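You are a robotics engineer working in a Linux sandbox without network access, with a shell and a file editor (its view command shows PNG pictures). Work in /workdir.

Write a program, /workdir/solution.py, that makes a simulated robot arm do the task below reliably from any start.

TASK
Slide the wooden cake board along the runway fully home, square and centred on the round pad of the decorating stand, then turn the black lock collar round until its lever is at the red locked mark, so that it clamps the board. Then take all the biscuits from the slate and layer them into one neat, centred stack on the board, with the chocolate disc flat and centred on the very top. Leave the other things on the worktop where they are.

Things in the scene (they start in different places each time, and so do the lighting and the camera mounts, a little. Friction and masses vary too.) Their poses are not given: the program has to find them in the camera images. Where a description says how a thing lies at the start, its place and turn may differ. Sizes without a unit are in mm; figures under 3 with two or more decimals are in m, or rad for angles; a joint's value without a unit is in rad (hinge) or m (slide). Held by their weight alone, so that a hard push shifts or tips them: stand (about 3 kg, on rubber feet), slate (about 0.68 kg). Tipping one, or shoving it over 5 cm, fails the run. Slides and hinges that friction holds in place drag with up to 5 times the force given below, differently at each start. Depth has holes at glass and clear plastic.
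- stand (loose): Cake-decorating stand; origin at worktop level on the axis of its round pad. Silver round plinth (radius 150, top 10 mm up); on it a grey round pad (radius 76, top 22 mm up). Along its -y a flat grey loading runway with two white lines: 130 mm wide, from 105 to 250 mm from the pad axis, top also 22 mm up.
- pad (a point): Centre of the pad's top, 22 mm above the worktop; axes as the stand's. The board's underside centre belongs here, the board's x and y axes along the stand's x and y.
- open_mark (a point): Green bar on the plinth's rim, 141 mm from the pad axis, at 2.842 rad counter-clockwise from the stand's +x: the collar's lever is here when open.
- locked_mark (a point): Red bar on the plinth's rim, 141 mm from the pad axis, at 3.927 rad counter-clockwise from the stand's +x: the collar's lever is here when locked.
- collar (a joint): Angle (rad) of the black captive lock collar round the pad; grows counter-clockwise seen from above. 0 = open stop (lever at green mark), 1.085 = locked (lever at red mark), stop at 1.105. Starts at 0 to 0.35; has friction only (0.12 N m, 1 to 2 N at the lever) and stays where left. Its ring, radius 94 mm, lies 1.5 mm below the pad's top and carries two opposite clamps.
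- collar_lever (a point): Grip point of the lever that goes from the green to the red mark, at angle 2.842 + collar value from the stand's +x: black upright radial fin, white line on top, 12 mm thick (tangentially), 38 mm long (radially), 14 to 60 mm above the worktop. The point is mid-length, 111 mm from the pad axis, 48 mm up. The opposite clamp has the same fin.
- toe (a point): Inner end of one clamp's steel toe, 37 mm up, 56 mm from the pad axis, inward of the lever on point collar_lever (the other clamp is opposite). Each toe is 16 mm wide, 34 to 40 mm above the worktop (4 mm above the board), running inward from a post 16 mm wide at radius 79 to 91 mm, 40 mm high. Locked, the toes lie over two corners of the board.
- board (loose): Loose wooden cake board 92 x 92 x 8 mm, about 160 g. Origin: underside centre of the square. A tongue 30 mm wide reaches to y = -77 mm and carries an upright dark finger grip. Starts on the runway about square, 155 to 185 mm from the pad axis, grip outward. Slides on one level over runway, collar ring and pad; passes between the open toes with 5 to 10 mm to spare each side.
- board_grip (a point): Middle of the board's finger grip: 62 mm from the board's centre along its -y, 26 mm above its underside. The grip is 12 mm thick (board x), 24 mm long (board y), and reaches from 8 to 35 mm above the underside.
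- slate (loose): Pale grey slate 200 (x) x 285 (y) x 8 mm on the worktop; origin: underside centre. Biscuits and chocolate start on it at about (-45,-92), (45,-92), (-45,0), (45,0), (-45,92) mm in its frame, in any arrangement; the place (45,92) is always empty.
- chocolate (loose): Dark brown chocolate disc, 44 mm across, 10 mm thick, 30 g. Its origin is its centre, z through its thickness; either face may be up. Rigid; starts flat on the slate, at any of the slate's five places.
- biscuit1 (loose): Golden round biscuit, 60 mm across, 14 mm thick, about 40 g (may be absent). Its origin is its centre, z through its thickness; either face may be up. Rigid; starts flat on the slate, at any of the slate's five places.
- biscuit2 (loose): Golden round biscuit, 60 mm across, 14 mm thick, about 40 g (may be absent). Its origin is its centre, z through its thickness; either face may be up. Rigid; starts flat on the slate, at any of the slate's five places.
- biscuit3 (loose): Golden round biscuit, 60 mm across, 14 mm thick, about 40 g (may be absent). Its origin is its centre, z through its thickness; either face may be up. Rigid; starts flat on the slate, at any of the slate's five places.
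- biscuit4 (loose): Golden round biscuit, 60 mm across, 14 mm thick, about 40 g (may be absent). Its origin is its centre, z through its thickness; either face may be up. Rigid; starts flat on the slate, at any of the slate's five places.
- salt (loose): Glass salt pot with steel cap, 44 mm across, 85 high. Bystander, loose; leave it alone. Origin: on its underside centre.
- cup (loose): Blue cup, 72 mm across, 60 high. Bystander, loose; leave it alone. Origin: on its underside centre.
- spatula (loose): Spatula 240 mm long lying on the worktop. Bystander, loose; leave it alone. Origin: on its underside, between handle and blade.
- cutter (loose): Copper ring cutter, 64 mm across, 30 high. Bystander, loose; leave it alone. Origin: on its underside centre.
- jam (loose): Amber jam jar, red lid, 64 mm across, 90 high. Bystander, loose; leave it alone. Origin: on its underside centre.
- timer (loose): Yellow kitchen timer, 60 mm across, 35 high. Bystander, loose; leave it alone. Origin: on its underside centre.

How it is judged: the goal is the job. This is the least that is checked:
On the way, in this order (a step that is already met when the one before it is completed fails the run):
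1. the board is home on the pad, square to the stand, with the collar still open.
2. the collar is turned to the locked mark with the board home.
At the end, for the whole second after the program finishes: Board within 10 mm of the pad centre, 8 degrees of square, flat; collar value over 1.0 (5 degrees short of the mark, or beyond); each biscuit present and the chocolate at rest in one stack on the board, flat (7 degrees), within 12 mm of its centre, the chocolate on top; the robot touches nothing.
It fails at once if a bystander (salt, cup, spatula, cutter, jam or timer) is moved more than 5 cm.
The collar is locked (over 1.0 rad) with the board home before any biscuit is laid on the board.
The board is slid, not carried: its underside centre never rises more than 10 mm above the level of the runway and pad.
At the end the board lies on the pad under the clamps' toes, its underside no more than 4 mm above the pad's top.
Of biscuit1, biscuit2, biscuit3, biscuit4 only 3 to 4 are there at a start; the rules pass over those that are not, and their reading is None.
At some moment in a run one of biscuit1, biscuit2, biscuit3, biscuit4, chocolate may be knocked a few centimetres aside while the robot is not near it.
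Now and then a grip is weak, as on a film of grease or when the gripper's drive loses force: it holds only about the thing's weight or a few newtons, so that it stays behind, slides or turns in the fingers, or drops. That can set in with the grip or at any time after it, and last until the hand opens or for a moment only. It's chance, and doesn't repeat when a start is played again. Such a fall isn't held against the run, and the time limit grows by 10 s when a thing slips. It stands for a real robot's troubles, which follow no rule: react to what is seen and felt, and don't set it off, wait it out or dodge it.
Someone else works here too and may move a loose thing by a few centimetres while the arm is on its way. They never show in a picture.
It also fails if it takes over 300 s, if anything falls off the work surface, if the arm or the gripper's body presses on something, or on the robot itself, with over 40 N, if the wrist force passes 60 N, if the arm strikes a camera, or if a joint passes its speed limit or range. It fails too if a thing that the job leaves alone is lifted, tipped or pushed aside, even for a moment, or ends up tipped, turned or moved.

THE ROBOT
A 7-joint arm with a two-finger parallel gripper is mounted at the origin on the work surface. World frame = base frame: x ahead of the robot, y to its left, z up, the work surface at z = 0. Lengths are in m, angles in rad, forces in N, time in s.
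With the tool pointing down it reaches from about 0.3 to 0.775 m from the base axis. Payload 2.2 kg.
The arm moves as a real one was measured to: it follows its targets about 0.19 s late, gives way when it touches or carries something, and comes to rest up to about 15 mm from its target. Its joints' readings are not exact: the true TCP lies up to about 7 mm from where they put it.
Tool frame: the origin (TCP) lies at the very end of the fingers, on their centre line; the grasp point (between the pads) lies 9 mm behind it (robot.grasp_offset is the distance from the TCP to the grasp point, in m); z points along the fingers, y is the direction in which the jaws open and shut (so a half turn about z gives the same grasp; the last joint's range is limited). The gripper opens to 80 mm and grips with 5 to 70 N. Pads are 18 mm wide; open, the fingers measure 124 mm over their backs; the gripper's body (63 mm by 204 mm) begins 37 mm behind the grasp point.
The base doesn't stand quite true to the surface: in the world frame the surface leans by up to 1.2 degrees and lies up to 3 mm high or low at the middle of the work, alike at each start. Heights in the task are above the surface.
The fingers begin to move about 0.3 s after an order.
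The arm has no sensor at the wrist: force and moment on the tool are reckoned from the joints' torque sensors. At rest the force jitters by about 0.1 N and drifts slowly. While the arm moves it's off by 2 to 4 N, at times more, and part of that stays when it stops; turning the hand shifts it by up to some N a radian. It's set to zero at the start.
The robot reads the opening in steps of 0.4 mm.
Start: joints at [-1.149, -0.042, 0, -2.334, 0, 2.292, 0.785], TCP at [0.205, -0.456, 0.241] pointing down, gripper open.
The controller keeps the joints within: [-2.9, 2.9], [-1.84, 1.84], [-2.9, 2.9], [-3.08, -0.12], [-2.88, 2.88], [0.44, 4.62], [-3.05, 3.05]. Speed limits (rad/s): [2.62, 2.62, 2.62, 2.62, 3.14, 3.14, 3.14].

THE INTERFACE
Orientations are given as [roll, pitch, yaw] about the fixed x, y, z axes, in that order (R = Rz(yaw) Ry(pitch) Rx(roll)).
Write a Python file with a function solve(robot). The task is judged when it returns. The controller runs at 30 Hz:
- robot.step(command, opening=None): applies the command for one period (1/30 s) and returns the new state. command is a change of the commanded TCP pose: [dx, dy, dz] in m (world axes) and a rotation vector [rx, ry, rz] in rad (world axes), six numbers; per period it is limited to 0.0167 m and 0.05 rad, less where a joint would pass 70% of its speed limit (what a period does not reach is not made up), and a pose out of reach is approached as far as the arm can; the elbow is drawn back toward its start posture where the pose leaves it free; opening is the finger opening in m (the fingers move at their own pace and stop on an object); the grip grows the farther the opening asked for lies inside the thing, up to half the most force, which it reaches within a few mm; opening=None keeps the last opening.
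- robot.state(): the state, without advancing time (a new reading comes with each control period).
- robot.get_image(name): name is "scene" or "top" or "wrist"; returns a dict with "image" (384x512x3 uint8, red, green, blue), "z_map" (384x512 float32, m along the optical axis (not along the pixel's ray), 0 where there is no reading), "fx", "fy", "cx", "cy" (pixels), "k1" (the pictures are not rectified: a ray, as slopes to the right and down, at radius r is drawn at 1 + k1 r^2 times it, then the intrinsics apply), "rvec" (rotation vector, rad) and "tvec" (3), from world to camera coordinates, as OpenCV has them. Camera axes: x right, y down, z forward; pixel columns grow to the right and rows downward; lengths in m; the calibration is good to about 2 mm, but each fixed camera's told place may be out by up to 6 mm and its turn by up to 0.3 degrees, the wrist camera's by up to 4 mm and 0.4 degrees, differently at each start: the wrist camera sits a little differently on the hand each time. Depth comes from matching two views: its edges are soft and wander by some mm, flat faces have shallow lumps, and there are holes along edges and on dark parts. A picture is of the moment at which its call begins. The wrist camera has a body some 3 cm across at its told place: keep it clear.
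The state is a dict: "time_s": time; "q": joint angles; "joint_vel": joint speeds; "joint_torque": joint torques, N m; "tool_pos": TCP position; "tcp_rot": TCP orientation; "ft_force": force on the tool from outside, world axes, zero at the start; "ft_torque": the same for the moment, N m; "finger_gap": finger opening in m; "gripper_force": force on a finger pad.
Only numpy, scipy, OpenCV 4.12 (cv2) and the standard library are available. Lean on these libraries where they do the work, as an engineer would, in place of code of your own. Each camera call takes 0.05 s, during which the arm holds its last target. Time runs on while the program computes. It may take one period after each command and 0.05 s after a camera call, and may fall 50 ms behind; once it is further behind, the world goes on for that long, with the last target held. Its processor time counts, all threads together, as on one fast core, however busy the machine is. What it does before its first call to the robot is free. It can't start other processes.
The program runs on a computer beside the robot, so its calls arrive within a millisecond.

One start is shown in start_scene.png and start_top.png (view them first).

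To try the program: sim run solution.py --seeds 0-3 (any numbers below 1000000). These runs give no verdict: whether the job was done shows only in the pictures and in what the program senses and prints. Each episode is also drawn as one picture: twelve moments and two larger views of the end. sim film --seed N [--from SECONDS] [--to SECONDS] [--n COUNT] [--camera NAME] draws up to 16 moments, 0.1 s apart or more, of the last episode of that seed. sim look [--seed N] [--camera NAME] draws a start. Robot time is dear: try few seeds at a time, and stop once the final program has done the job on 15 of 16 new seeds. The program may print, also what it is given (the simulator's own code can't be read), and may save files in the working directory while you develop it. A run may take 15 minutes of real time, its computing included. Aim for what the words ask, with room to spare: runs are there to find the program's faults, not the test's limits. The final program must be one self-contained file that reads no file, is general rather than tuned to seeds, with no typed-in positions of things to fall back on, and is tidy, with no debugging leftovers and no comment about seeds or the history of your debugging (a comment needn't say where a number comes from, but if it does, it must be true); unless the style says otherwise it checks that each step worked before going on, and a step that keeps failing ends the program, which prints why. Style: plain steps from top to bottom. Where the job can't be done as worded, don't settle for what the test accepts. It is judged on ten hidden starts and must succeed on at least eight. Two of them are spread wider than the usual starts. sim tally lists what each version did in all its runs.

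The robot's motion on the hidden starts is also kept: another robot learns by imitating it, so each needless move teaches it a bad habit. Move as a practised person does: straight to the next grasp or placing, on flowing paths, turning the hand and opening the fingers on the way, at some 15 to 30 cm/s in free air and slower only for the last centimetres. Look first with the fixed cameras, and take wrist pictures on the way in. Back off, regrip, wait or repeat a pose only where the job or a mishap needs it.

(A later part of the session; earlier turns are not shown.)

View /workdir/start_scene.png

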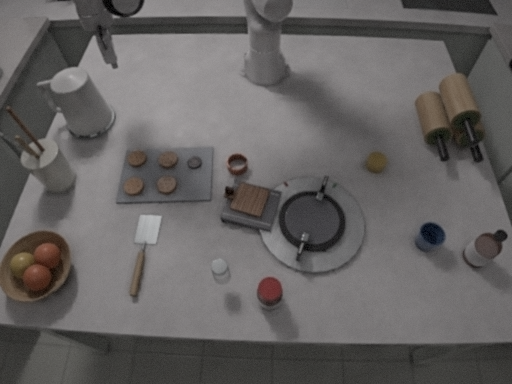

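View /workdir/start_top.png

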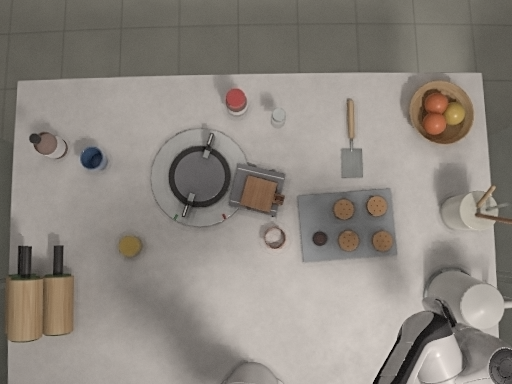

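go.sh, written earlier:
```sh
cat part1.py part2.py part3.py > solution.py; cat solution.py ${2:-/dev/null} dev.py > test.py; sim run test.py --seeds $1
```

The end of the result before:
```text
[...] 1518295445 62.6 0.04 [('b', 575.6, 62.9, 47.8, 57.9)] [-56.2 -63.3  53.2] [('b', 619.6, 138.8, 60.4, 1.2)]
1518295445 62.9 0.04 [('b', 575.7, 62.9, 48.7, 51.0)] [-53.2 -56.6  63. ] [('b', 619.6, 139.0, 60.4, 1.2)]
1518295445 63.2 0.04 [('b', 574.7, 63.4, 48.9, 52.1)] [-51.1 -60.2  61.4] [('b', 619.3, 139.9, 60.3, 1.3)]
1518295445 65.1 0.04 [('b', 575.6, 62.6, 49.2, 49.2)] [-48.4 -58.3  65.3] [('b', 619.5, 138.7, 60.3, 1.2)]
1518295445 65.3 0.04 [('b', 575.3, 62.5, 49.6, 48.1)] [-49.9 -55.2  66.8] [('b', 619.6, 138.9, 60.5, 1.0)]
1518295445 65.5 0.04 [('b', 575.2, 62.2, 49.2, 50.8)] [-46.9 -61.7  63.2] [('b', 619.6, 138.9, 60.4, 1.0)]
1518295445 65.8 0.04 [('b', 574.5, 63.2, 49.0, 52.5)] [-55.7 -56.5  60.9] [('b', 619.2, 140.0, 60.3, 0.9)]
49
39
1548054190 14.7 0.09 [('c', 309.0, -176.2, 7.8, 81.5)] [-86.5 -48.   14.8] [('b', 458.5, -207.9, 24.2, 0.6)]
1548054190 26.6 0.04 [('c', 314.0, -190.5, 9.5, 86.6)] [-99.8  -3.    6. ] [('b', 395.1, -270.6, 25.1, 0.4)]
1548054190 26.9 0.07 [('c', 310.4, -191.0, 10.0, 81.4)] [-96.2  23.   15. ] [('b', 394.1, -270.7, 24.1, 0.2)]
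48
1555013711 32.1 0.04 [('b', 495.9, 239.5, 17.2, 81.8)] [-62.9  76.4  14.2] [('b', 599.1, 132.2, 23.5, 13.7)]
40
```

```bash
cd /workdir; wc -l part*.py; cat part1.py
```

```bash
cd /workdir; cat part2.py part3.py; cat t12.py go.sh verbose.py drop.py
```

```text
  583 part1.py
  177 part2.py
  416 part3.py
 1176 total
"""Slide the cake board home, lock the collar, stack the biscuits, top them with the chocolate.

Positions are in the robot's base frame, with z counted from the (leaning) worktop.
A thing's pose is [x, y, z, yaw]; the hand's pose is [x, y, z, yaw, tilt about x, tilt about y].
The fixed cameras find things; the wrist camera corrects each goal on the way in.
"""
from collections import deque, namedtuple
from functools import cached_property, lru_cache

import cv2
import numpy as np
from numpy.lib.stride_tricks import sliding_window_view
from scipy import ndimage
from scipy.optimize import least_squares
from scipy.spatial.transform import Rotation

cv2.setNumThreads(1)
norm = np.linalg.norm
UP = np.array([0.0, 0.0, 1.0])
FLIP = np.array([1, -1, -1])  # between the tool frame and an upright frame of the same yaw

# The things (m, rad)
PAD_TOP, FIN_TOP, BOARD_THICKNESS = 0.022, 0.060, 0.008
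LEVER_RADIUS, OPEN_MARK, LOCKED = 0.111, 2.842, 1.085
GRIP_OFFSET, FIN_THICKNESS = 0.062, 0.012
ON_BOARD = 0.085  # a disc nearer than this to the board's centre is in the stack's way
Kind = namedtuple("Kind", "name radius thickness")
BISCUIT, CHOCOLATE = Kind("biscuit", 0.030, 0.014), Kind("chocolate", 0.022, 0.010)
Disc = namedtuple("Disc", "kind centre normal")  # centre and normal of the upper face

# The motion
PERIOD = 1 / 30
SPEED, ACCELERATION, TURN_RATE = 0.26, 0.65, 1.15
CRUISE_HEIGHT = 0.135  # fingertips well above the tallest bystander
STRAIGHT = 0.025  # a travel leaves and arrives along the fingers for this long
WIDE_OPEN, FIN_OPEN = 0.080, 0.040
MOST_TILT = 0.6  # of the hand, for a disc that does not lie flat
TIP_GAP = 0.0025  # fingertips above the face that a gripped disc lies on
LOOK_EVERY, LOOK_TAKES = 0.27, 0.05
YAW_RANGE = (-2.15, 3.6)  # of the hand about its bearing from the base, set by the last joint
TRIES = 5


class Mishap(Exception):
    """A step went wrong and may be tried again."""


class GiveUp(Exception):
    """The job cannot go on."""


# ---------------------------------------------------------------- geometry

def wrap(angle):
    return (angle + np.pi) % (2 * np.pi) - np.pi


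def turned(vectors, yaw):
    c, s = np.cos(yaw), np.sin(yaw)
    return np.asarray(vectors) @ np.array([[c, s, 0], [-s, c, 0], [0, 0, 1]])


def radial(angles):
    return np.stack([np.cos(angles), np.sin(angles), np.zeros_like(angles)], -1)


def compose(frame, local):
    """The pose that is `local` as seen from `frame`."""
    return np.r_[frame[:3] + turned(local[:3], frame[3]), frame[3] + local[3]]


def relative(frame, pose):
    """`pose` as seen from `frame`."""
    return np.r_[turned(pose[:3] - frame[:3], -frame[3]), pose[3] - frame[3]]


def upright(pose):
    return np.r_[pose[:4], 0.0, 0.0]


def attitude(hand):
    return Rotation.from_rotvec([hand[4], hand[5], 0]) * Rotation.from_euler("xz", [np.pi, hand[3]])


def tilt_to(normal):
    """The tilt about x and y that takes the vertical to `normal`."""
    return np.array([-normal[1], normal[0]]) / np.sinc(slope(normal) / np.pi)


def slope(normal):
    return np.arccos(min(normal[2], 1.0))


def apart(a, b):
    return norm(a[:2] - b[:2])


def ease(u):
    u = np.clip(u, 0, 1)
    return u * u * (3 - 2 * u)


def robust_solve(rows, values, scale, damping=0.0):
    """Linear least squares that discounts outliers; gives the solution and the inlier mask."""
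    weights = np.ones(len(values))
    for width in scale * np.array([4, 2, 1, 1, 1]):
        weighted = rows.T * weights
        solution = np.linalg.solve(weighted @ rows + (damping + 1e-12) * np.eye(rows.shape[1]), weighted @ values)
        misfit = np.abs(rows @ solution - values)
        weights = 1 / (1 + (misfit / width) ** 2) ** 2
    return solution, misfit < 1.5 * scale


# ---------------------------------------------------------------- pictures

@lru_cache
def pixel_rays(shape, fx, fy, cx, cy, k1):
    pixels = np.mgrid[:shape[0], :shape[1]][::-1].reshape(2, -1).T.astype(np.float32)
    camera = np.array([[fx, 0, cx], [0, fy, cy], [0, 0, 1]])
    slopes = cv2.undistortPoints(pixels[:, None], camera, np.array([k1, 0, 0, 0]))
    return np.dstack([slopes.reshape(*shape, 2), np.ones(shape, np.float32)])


class View:
    """One picture as layers (points, brightness, colour) that can be read at places in space."""

    LOG = np.log(np.arange(256, dtype=np.float32) + 4)

    def __init__(self, shot, worktop, shift=0.0):
        """`worktop` is the plane z = a x + b y + c; `shift` corrects the camera's told place."""
        self.shot = shot
        turn = Rotation.from_rotvec(shot["rvec"]).as_matrix()
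        self.eye = shift - turn.T @ shot["tvec"]
        self.eye[2] -= worktop @ [*self.eye[:2], 1]
        self.axes = turn @ np.array([[1, 0, 0], [0, 1, 0], [*worktop[:2], 1]])
        self.depth = np.where(shot["z_map"] > 0, shot["z_map"], np.float32("nan"))
        rays = pixel_rays(self.depth.shape, *(shot[key] for key in ("fx", "fy", "cx", "cy", "k1")))
        self.points = cv2.transform(rays * self.depth[..., None], np.c_[np.linalg.inv(self.axes), self.eye])
        self.height = self.points[..., 2].copy()
        red, green, blue = cv2.split(cv2.LUT(cv2.GaussianBlur(shot["image"], (3, 3), 0.6), self.LOG))
        self.light = green - np.median(green[::8, ::8])
        self.warm, self.red = self.untinted(red - blue), self.untinted(red - green)

    @staticmethod
    def untinted(colour):
        few = colour[::8, ::8]
        return colour - np.median(few[few < np.percentile(few, 10) + 0.2])

    @cached_property
    def skyline(self):
        """Height of the tallest thing in or next to each pixel."""
        return cv2.dilate(np.fmax(self.height, -1), np.ones((5, 5), np.uint8))

    @cached_property
    def faces(self):
        """Quarter-size points and metres per pixel, and a mask of faces that look roughly upward."""
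        points = self.points[2::4, 2::4].copy()
        holes = np.isnan(points[..., 2])
        nearest = ndimage.distance_transform_edt(holes, return_distances=False, return_indices=True)
        points, pitch = points[tuple(nearest)], self.depth[2::4, 2::4][tuple(nearest)] * 4 / self.shot["fx"]
        return points, pitch, np.hypot(*np.gradient(cv2.blur(points[..., 2], (3, 3)))) < 0.95 * pitch

    def solid_points(self, stride):
        """The points without those that depth leaves hanging between an edge and its background."""
        nearest = cv2.erode(np.nan_to_num(self.depth, nan=9), np.ones((5, 5), np.uint8))
        solid = self.depth - nearest < 0.003 + 6 * self.depth / self.shot["fx"]
        return np.where(solid[::stride, ::stride, None], self.points[::stride, ::stride], np.nan)

    def read(self, layer, places, interpolation=cv2.INTER_LINEAR):
        """The layer's values where `places` (rows x columns x 3) are drawn; NaN off the picture."""
        shot = self.shot
        seen = cv2.transform((places - self.eye).astype(np.float32), self.axes)
        x, y = seen[..., 0] / seen[..., 2], seen[..., 1] / seen[..., 2]
        square = x * x + y * y
        bend = np.where(square < 1, 1 + shot["k1"] * square, 9)
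        column, row = np.float32(x * bend * shot["fx"] + shot["cx"]), np.float32(y * bend * shot["fy"] + shot["cy"])
        return cv2.remap(layer, column, row, interpolation, borderValue=(np.nan,) * 4)

    def read_unhidden(self, layer, places):
        """As read(), but NaN where something taller stands in the line of sight."""
        hidden = self.read(self.skyline, places, cv2.INTER_NEAREST) > places[..., 2] + 0.016
        return np.where(hidden, np.nan, self.read(layer, places))


def fit_worktop(view):
    points = view.points[::4, ::4].reshape(-1, 3)
    points = points[(np.abs(points[:, 2]) < 0.03) & (points[:, 0] > 0) & (norm(points[:, :2], axis=1) < 0.9)]
    return robust_solve(np.c_[points[:, :2], np.ones(len(points))], points[:, 2], 0.004)[0]


def wrist_mount_error(view, hand, gap):
    """How far off (tool frame) the wrist camera draws the corner of the right finger's black pad."""
    axes = attitude(hand).as_matrix()
    corner = np.array([0.0087, gap / 2, -0.004])
    local = (view.points.reshape(-1, 3) - hand[:3]) @ axes - corner
    side = local[(np.abs(local - [0, 0.008, -0.006]) < [0.007, 0.003, 0.003]).all(1), 0]
    if len(side) < 30:
        return np.zeros(3)
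    x, steps = np.median(side), np.arange(-0.006, 0.006, 0.0001)

    def step_in_light(ys, zs, axis, sign):
        places = np.stack(np.meshgrid([x], ys, zs, indexing="ij"), -1)[0] + corner
        profile = view.read(view.light, places @ axes.T + hand[:3]).mean(axis)
        return steps[np.argmax(sign * ndimage.gaussian_filter1d(profile, 3, order=1))]

    z = step_in_light(np.linspace(0.004, 0.006, 9), steps, 0, 1)
    y = step_in_light(steps, z - np.linspace(0.001, 0.003, 9), 1, -1)
    return np.array([x, y, z])


# ---------------------------------------------------------------- stand, board and lever

# Along each normal the layer falls by about `contrast`; `wall` is the height of the side below the edge.
Edges = namedtuple("Edges", "layer contrast wall fixes_yaw points normals")
Model = namedtuple("Model", "edges faces wooden")


def line(start, end, normal, z, count):
    return np.linspace([*start, z], [*end, z], count), np.tile([*normal, 0.0], (count, 1))


def circle(radius, sense, z, count):
    outward = radial(np.linspace(0, 2 * np.pi, count, endpoint=False))
    return outward * radius + UP * z, outward * sense


def edges(layer, contrast, parts, wall=0.0, fixes_yaw=False):
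    return Edges(layer, contrast, wall, fixes_yaw, *map(np.vstack, zip(*parts)))


RING = [circle(0.076, 1, PAD_TOP, 72), circle(0.094, -1, PAD_TOP - 0.002, 36)]
WHITE_LINES = [line((x + 0.0015 * side, -0.112), (x + 0.0015 * side, -0.244), (side, 0), PAD_TOP, 16)
               for x in (-0.05, 0.05) for side in (-1, 1)]
RUNWAY_ENDS = [line((-0.06, y), (0.06, y), (0, side), PAD_TOP - 0.004, 14) for y, side in ((-0.105, 1), (-0.25, -1))]
RUNWAY_MARGINS = [line((x, -0.115), (x, -0.24), (0, 0), PAD_TOP, 12)[0] for x in (-0.057, 0.057)]
BOARD_SIDES = [line((-0.042, 0.046), (0.042, 0.046), (0, 1), BOARD_THICKNESS, 22),
               *(line((0.046 * s, -0.042), (0.046 * s, 0.042), (s, 0), BOARD_THICKNESS, 22) for s in (-1, 1)),
               *(line((0.019 * s, -0.046), (0.043 * s, -0.046), (0, -1), BOARD_THICKNESS, 8) for s in (-1, 1))]
COLLAR_RING = Model([edges("light", 0.5, RING)], circle(0.068, 1, PAD_TOP, 60)[0], wooden=False)
STAND = Model([*COLLAR_RING.edges, edges("light", 0.5, WHITE_LINES, fixes_yaw=True), edges("height", 0.006, RUNWAY_ENDS)],
              np.vstack([COLLAR_RING.faces, *RUNWAY_MARGINS]), wooden=False)
BOARD = Model([edges("warm", 0.5, BOARD_SIDES, wall=BOARD_THICKNESS, fixes_yaw=True)],
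              circle(0.039, 1, BOARD_THICKNESS, 36)[0], wooden=True)
YAW_ARM = 0.1  # makes turns comparable with shifts


def search(view, model, guess, reach, turns, step=0.002):
    """Try every shift up to `reach` and every turn; give the pose whose edges match best."""
    count = round(reach / step)
    shifts = np.arange(-count, count + 1) * step
    score = np.zeros((len(turns), len(shifts), len(shifts)), np.float32)
    for group in model.edges:
        cells = np.array([turned(group.points, guess[3] + turn)[:, :2] for turn in turns]) / step
        cells = np.round(cells).astype(int)
        low, high = cells.min((0, 1)), cells.max((0, 1))
        xs, ys = (np.arange(low[k] - count, high[k] + count + 1) * step for k in (0, 1))
        grid = np.stack(np.meshgrid(xs, ys, group.points[0, 2], indexing="ij"), -1)[:, :, 0] + guess[:3]
        rise = np.nan_to_num(np.gradient(view.read_unhidden(getattr(view, group.layer), grid)))
        rise /= np.hypot(*rise) + 0.15 * group.contrast
        windows = sliding_window_view(rise, score.shape[1:], (1, 2))
        for k, turn in enumerate(turns):
            normals = np.float32(turned(group.normals, guess[3] + turn)[:, :2].T)
            score[k] -= np.einsum("an,anij->ij", normals, windows[:, *(cells[k] - low).T])
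    score -= 2 / reach * np.hypot(*np.meshgrid(shifts, shifts)) + 4 * np.abs(turns)[:, None, None]
    k, i, j = np.unravel_index(score.argmax(), score.shape)
    return guess + [shifts[i], shifts[j], 0, turns[k]]


def edge_gaps(view, group, pose, span, blur):
    """Per edge point in sight: how it moves with x, y and yaw, and how far off the picture's edge is (or NaN)."""
    offsets = np.arange(-span, span, 0.0005)
    arms, normals = turned(group.points, pose[3]), turned(group.normals, pose[3])
    places = pose[:3] + arms
    places[((view.eye - places) * normals).sum(1) > 0, 2] -= group.wall
    profiles = view.read_unhidden(getattr(view, group.layer), places[:, None] + offsets[:, None] * normals[:, None])
    in_sight = np.isfinite(profiles).all(1)
    fall = -ndimage.gaussian_filter1d(profiles[in_sight], blur / 0.0006, order=1, mode="nearest")
    gaps = np.where(fall.max(1) > group.contrast * 0.00004 / blur, offsets[fall.argmax(1)], np.nan)
    return np.c_[normals[:, :2], np.cross(arms, normals)[:, 2] / YAW_ARM][in_sight], gaps


def refine(view, model, pose, former_yaw):
    """Fit the model's height and edges from nearby; None unless enough of it is seen to agree."""
    pose = pose.copy()
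    blur = max(0.0012, 0.7 * norm(view.eye - pose[:3]) / view.shot["fx"])
    groups = model.edges
    for span in (0.005, 0.003, 0.002):
        faces = pose[:3] + turned(model.faces, pose[3])[None]
        rise = view.read(view.height, faces, cv2.INTER_NEAREST) - faces[..., 2]
        rise = rise[(np.abs(rise) < 0.015) & ((view.read(view.warm, faces) > 0.12) == model.wooden)]
        if len(rise) < 4 or not groups:
            return None
        pose[2] += np.median(rise)
        rows, gaps = zip(*(edge_gaps(view, group, pose, span + 2 * blur, blur) for group in groups))
        owner = np.repeat(np.arange(len(groups)), [len(part) for part in gaps])
        rows, gaps = np.vstack(rows), np.concatenate(gaps)
        agree = np.isfinite(gaps)
        move, agree[agree.copy()] = robust_solve(rows[agree], gaps[agree], blur, damping=0.3)
        pose += [move[0], move[1], 0, move[2] / YAW_ARM]
        groups = [group for k, group in enumerate(groups) if agree[owner == k].sum() >= max(6, 0.4 * (owner == k).sum())]
    support = rows[agree].T @ rows[agree]
    if agree.sum() < max(16, 0.55 * len(agree)) or np.linalg.eigvalsh(support[:2, :2])[0] < 3:
        return None
    if not any(group.fixes_yaw for group in groups) or np.linalg.pinv(support)[2, 2] > 0.8:
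        pose[3] = former_yaw  # the ring alone, or a mere corner of the board, does not tell the yaw
    return pose


def locate(view, model, guess):
    """The model's pose, if it is in sight within a few centimetres of `guess`."""
    return refine(view, model, search(view, model, guess, 0.056, np.arange(-7, 8) * 0.045), guess[3])


def find_stand(view):
    """Search all that the arm can reach for the black ring, then all round it for the runway."""
    ring = search(view, COLLAR_RING, np.array([0.4, 0, 0, 0]), 0.6, np.zeros(1), step=0.004)
    stand = search(view, STAND, ring, 0.008, np.arange(-np.pi, np.pi, 0.015))
    return refine(view, STAND, stand, stand[3])


def find_board(view, stand):
    """Search the runway and the pad for the board's square, then see which side has the tongue."""
    tongue = np.mgrid[-0.008:0.008:5j, -0.07:-0.055:5j, BOARD_THICKNESS:BOARD_THICKNESS:1j].T[0]
    for distance in (0.17, 0.085, 0.0):
        guess = compose(stand, np.array([0, -distance, PAD_TOP, 0]))
        square = search(view, BOARD, guess, 0.056, np.arange(-17, 18) * 0.045)
        square[3] = max(square[3] + np.arange(-2, 2) * np.pi / 2,
                        key=lambda yaw: view.read(view.warm, square[:3] + turned(tongue, yaw)).mean())
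        board = refine(view, BOARD, square, square[3])
        if board is not None:
            return board
    return None


def collar_angle(view, stand):
    """The collar's value, from the white line on top of whichever black fins are in sight."""
    values = np.arange(-0.15, 1.25, 0.003)
    outward = radial(stand[3] + OPEN_MARK + values)[:, None]
    radii = np.linspace(0.099, 0.123, 7)
    middle = stand[:3] + UP * FIN_TOP + outward * np.r_[radii, -radii][:, None]
    pixel = norm(view.eye - stand[:3]) / view.shot["fx"]
    beside = np.cross(UP, outward) * max(0.004, 1.6 * pixel)
    left, centre, right = (view.read(view.light, middle + k * beside) for k in (-1, 0, 1))
    on_fin = np.abs(view.read(view.height, middle, cv2.INTER_NEAREST) - middle[..., 2]) < 0.028
    ridge = np.nan_to_num(centre - np.maximum(left, right)) * on_fin
    score = ndimage.gaussian_filter1d(np.maximum(ridge, 0).sum(1), 3)
    return values[score.argmax()] if score.max() > (0.8 if pixel < 0.001 else 0.15) else None


# ---------------------------------------------------------------- biscuits and chocolate

SPOKES = radial(np.linspace(0, 2 * np.pi, 48, endpoint=False))
ROUNDING = 0.0008  # depth draws a rim this far inside


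def golden(warm, red):
    """Biscuit colour: redder than the timer, yellower than copper and chocolate."""
    return (warm > 0.25) & (red > 0.31 * warm) & (red < 0.64 * warm)


def peaks(room, least, spacing):
    """Pixels where `room` peaks above `least`, the highest first."""
    found = np.argwhere((room > least) & (room == ndimage.maximum_filter(room, spacing)))
    return sorted(map(tuple, found), key=lambda pixel: -room[pixel])


def add_new(discs, others):
    """Append those of `others` that are not in `discs` already."""
    for disc in others:
        if all(disc.kind is not known.kind or norm(disc.centre - known.centre) > disc.kind.radius for known in discs):
            discs.append(disc)
    return discs


def discs_from_afar(view, board):
    """Discs that a fixed camera shows, by colour, size and height, but for those on the board."""
    pitch = view.depth / view.shot["fx"]
    x, y, _ = cv2.split(cv2.transform(view.points - np.float32(board[:3]), turned(np.eye(3), board[3])))
    off_board = ~((np.abs(x) < np.where(y < -0.05, 0.02, 0.05)) & (y < 0.05) & (y > -0.085))

    def candidates(kind, colour):
        mask = cv2.morphologyEx(np.uint8(colour & off_board), cv2.MORPH_CLOSE, np.ones((3, 3)))
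        _, labels, stats, _ = cv2.connectedComponentsWithStats(mask)
        room = np.nan_to_num(cv2.distanceTransform(mask, cv2.DIST_L2, cv2.DIST_MASK_PRECISE) * pitch)
        for row, column in peaks(room, 0.55 * kind.radius, 9):
            patch = np.s_[max(row - 3, 0):row + 4, max(column - 3, 0):column + 4]
            centre = np.nanmedian(view.points[patch], (0, 1)).astype(float)
            area = stats[labels[row, column], cv2.CC_STAT_AREA] * pitch[row, column] ** 2
            if (room[row, column] < 1.35 * kind.radius and area < 0.017
                    and 0.003 < centre[2] < 0.06 and 0.25 < norm(centre[:2]) < 0.85):
                yield Disc(kind, centre, UP), golden(view.warm[patch].mean(), view.red[patch].mean())

    def darker_than_around(disc):
        inside, around = view.read(view.light, disc.centre + SPOKES * [[[0.012]], [[0.029]]])
        return np.nan_to_num(np.percentile(around, 35) - np.percentile(inside, 80))

    brown = (view.light < -0.3) & (cv2.blur(view.red, (3, 3)) > 0.035) & (view.warm < 0.33)
    biscuits = add_new([], [disc for disc, is_golden in candidates(BISCUIT, view.warm > 0.25) if is_golden])
    dark = [disc for disc, _ in candidates(CHOCOLATE, brown) if darker_than_around(disc) > 0.08]
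    return biscuits + sorted(dark, key=darker_than_around)[-1:]


def fit_disc(view, kind, centre, normal=UP):
    """Fit a disc's face and rim in wrist depth, starting from a point on its face."""
    radii = np.arange(0.002, kind.radius + 0.016, 0.0005)
    order = np.arange(len(radii))
    for inner in (0.35, 0.6, 0.7):
        outward = Rotation.from_rotvec([*tilt_to(normal), 0]).apply(SPOKES)
        places = centre + outward[:, None] * radii[:, None]
        seen = view.read(view.points, places, cv2.INTER_NEAREST) - centre
        face = seen[:, radii < inner * kind.radius].reshape(-1, 3)
        face = face[norm(face, axis=1) < kind.radius]
        if len(face) < 100:
            return None
        plane, flat = robust_solve(np.c_[face[:, :2], np.ones(len(face))], face[:, 2], 0.001)
        normal = np.r_[-plane[:2], 1] / norm(np.r_[plane[:2], 1])
        above = (seen - UP * plane[2]) @ normal
        first_below = (above < -0.0035).argmax(1)
        last_on = np.where((above >= -0.0035) & (order < first_below[:, None]), order, 0).max(1)
        covered = ((above > 0.004) & (order < first_below[:, None])).any(1)
        usable = (last_on > 0) & (first_below - last_on < 10) & ~covered
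        if usable.sum() < 16:
            return None
        rim = (np.minimum((seen * outward[:, None]).sum(2)[np.arange(len(SPOKES)), last_on],
                          (radii[last_on] + radii[first_below]) / 2))[usable]
        move, agree = robust_solve(SPOKES[usable, :2], rim + ROUNDING - kind.radius, 0.0015, damping=0.1)
        centre = centre + [*move, plane @ [*move, 1]]
    runs_on = ~usable & (np.abs(above[:, radii > kind.radius + 0.004][:, :4]) < 0.0025).any(1)
    round_enough = agree.sum() >= max(16, 0.75 * (usable.sum() + runs_on.sum()))
    return Disc(kind, centre, normal) if round_enough and flat.mean() > 0.7 else None


def discs_close_up(view, board, around, reach):
    """Discs that the wrist camera shows within `reach` of a place, the nearest first."""
    points, pitch, upward = view.faces
    on_board = turned(points - board[:3], -board[3]) - UP * BOARD_THICKNESS
    upward = upward & ~(np.abs(on_board) < [0.047, 0.047, 0.004]).all(2)
    colours = (cv2.resize(layer, upward.shape[::-1], interpolation=cv2.INTER_AREA) for layer in (view.warm, view.red))
    biscuity = cv2.medianBlur(np.uint8(golden(*colours)), 5) > 0

    # The salt pot's cap is as wide as the chocolate, but nothing stacked that high lies away from the board.
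    wanted = ((norm(points[..., :2] - around[:2], axis=2) < reach + 0.015)
              & ((points[..., 2] < 0.07) | (norm(on_board[..., :2], axis=2) < ON_BOARD)))

    def raised(seed):
        beside = view.read(view.height, seed.centre + SPOKES[None] * (seed.kind.radius + 0.012), cv2.INTER_NEAREST)
        return (beside < seed.centre[2] - 0.004).sum()

    discs = []
    for kind, colour in ((BISCUIT, biscuity), (CHOCOLATE, ~biscuity & (view.light[2::4, 2::4] < 0.25))):
        room = ndimage.distance_transform_edt(np.pad(upward & colour, 1))[1:-1, 1:-1] * pitch
        seeds = add_new([], [Disc(kind, points[pixel].astype(float), UP) for pixel in peaks(room, 0.36 * kind.radius, 9)
                             if wanted[pixel] and room[pixel] < 1.2 * kind.radius])
        for seed in sorted(seeds, key=raised, reverse=True)[:5]:
            disc = fit_disc(view, kind, seed.centre)
            if disc and apart(disc.centre, around) < reach:
                add_new(discs, [disc])
    return sorted(discs, key=lambda disc: apart(disc.centre, around))


def fit_cylinder(points, kind, eye):
    """The disc, at any slope, whose surface holds nearly all the points; else None."""
    def outside(pose):
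        normal = Rotation.from_rotvec([*pose[3:], 0]).apply(UP)
        along = (points - pose[:3]) @ normal
        across = norm(points - pose[:3] - along[:, None] * normal, axis=1)
        return np.maximum(np.abs(along) - kind.thickness / 2, across - kind.radius)

    middle = points.mean(0)
    behind = middle + 0.012 * (middle - eye) / norm(middle - eye)
    best = min((least_squares(outside, np.r_[behind, 1.1 * way[:2]], loss="soft_l1", f_scale=0.001, max_nfev=25,
                              x_scale=[1, 1, 1, 30, 30]) for way in SPOKES[::8]), key=lambda fit: fit.cost)
    normal = Rotation.from_rotvec([*best.x[3:], 0]).apply(UP)
    normal *= np.sign(normal[2])
    fits = (np.abs(best.fun) < 0.002).mean() > 0.8
    return Disc(kind, best.x[:3] + normal * kind.thickness / 2, normal) if fits else None


def leaning_discs(view, board, known, below):
    """Discs too steep to show their face, from the coloured points that nothing known accounts for."""
    points, warm, red = view.solid_points(3), view.warm[::3, ::3], cv2.blur(view.red, (5, 5))[::3, ::3]
    x, y, z = np.moveaxis(np.abs(turned(points - board[:3], -board[3]) + [0, GRIP_OFFSET, 0]), 2, 0)
    board_parts = ((z < 0.011) & (norm(points[..., :2] - board[:2], axis=2) < 0.08)) | ((x < 0.009) & (y < 0.015))
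    left = (red > 0.05) & (points[..., 2] > 0.012) & (points[..., 2] < below) & ~board_parts
    for disc in known:
        left &= (norm(points[..., :2] - disc.centre[:2], axis=2) > disc.kind.radius + 0.004) | (
            (points - disc.centre) @ disc.normal > 0.004)
    labels = ndimage.label(left)[0]
    discs = []
    for label in 1 + np.flatnonzero(np.bincount(labels.ravel())[1:] > 80):
        blob = labels == label
        kind = BISCUIT if golden(warm[blob].mean(), red[blob].mean()) else CHOCOLATE
        size = np.ptp(points[blob], axis=0)
        if size[2] > 0.01 and 1.2 * kind.radius < norm(size) < 4 * kind.radius:
            disc = fit_cylinder(points[blob][::1 + blob.sum() // 200].astype(float), kind, view.eye)
            if disc and slope(disc.normal) > 0.4:
                add_new(discs, [disc])
    return discs


class Stack(namedtuple("Stack", "layers top offset spill")):
    """`layers` discs, the `top` one `offset` from the board's centre; `spill` if something sticks out beside them."""

    def centred(self, within=0.005):
        return not self.top or (self.offset < within and slope(self.top.normal) < 0.1)


def read_stack(view, board, discs, below):
    """What lies on the board lower than the height `below`; None if that cannot be seen."""
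    points, pitch, upward = view.faces
    seen = upward & (points[..., 2] < below)
    radius, level = norm(points[seen, :2] - board[:2], axis=1), points[seen, 2] - board[2] - BOARD_THICKNESS
    area = pitch[seen] ** 2
    spill = area[(radius > 0.037) & (radius < 0.046) & (level > 0.006)].sum() > 0.00012
    central = [disc for disc in discs if apart(disc.centre, board) < 0.035 and disc.centre[2] < below]
    if central:
        top = max(central, key=lambda disc: disc.centre[2])
        beneath = (top.centre[2] - top.kind.thickness - board[2] - BOARD_THICKNESS) / BISCUIT.thickness
        return Stack(round(beneath) + 1, top, apart(top.centre, board), spill)
    core = radius < 0.03
    bare = area[core].sum() > 0.001 and np.percentile(level[core], 95) < 0.005
    return Stack(0, None, 0.0, spill) if bare else None


# ---------------------------------------------------------------- room for the hand

def low_things(view):
    """Points of the low things round the work. Depth flattens the thin cutter, so its colour stands in."""
    points = view.solid_points(2)
    points[..., 2] = np.where(view.warm[::2, ::2] > 0.25, np.maximum(points[..., 2], 0.03), points[..., 2])
    return points[(points[..., 2] > 0.028) & (points[..., 2] < 0.1)]


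def distance_from_hand(points, hand, opening):
    """How far each point is from the space that fingers, body and camera sweep on their way in."""
    x, y, z = ((points - hand[:3]) @ attitude(hand).as_matrix()).T
    jaw = np.abs(y) - opening / 2
    boxes = ((x, 0.010, jaw - 0.0075, 0.0075, 0.0), (x, 0.011, jaw - 0.011, 0.011, -0.018),
             (x, 0.032, y, 0.102, -0.046), (x - 0.06, 0.03, y - 0.023, 0.02, -0.072))
    return np.min([np.maximum(np.maximum(np.abs(u) - half_u, np.abs(v) - half_v), z - end)
                   for u, half_u, v, half_v, end in boxes], axis=0)


def clearance(points, hand, opening):
    """Room round the hand; the nearest two points may be depth noise."""
    return np.sort(np.r_[distance_from_hand(points, hand, opening), 1, 1, 1])[2]


def without_fingers(view, hand, gap):
    """The points of a wrist picture that are not on or beside the gripper's own fingers."""
    points = view.solid_points(4)
    own = distance_from_hand(points.reshape(-1, 3), hand, gap).reshape(points.shape[:2]) < 0.005
    return points[~ndimage.binary_dilation(own, iterations=4) & np.isfinite(points[..., 2])]


def opening_for(kind):
    return 2 * kind.radius + 0.02


def grasp_pose(disc, obstacles, clutter, yaw, keep=0.011):
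    """A grasp across the disc: at `yaw` if that leaves `keep` room, else the nearest roomy one."""
    if slope(disc.normal) > MOST_TILT:  # only its level diameter can be gripped
        downhill = np.arctan2(disc.normal[1], disc.normal[0])
        axis = np.sin(MOST_TILT) * radial(downhill) + np.cos(MOST_TILT) * UP
        turns = wrap(downhill - yaw + np.array([0, np.pi]))
    else:
        axis, turns = disc.normal if slope(disc.normal) > 0.07 else UP, np.arange(-9, 10) * np.pi / 18
    tip = disc.centre - disc.normal * disc.kind.thickness / 2 - axis * (disc.kind.thickness / 2 - TIP_GAP)
    offsets = obstacles - disc.centre
    itself = norm(offsets - np.clip(offsets @ disc.normal, -0.016, 0.016)[:, None] * disc.normal, axis=1)
    obstacles = obstacles[(norm(offsets[:, :2], axis=1) < 0.14) & ((obstacles - tip) @ axis > 0.003)
                          & (itself > disc.kind.radius + 0.006)]
    clutter = clutter[norm(clutter[:, :2] - tip[:2], axis=1) < 0.2]
    opening, best, best_score = opening_for(disc.kind), None, -np.inf
    for turn in sorted(turns, key=abs):
        if YAW_RANGE[0] < yaw + turn - np.arctan2(tip[1], tip[0]) < YAW_RANGE[1]:
            pose = np.r_[tip, yaw + turn, tilt_to(axis)]
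            room = min(clearance(obstacles, pose, opening), clearance(clutter, pose, opening) - 0.015)
            if room >= (0.011 if turn else keep):
                return pose
            if room - 0.003 * abs(turn) > best_score:
                best, best_score = pose, room - 0.003 * abs(turn)
    return best
```

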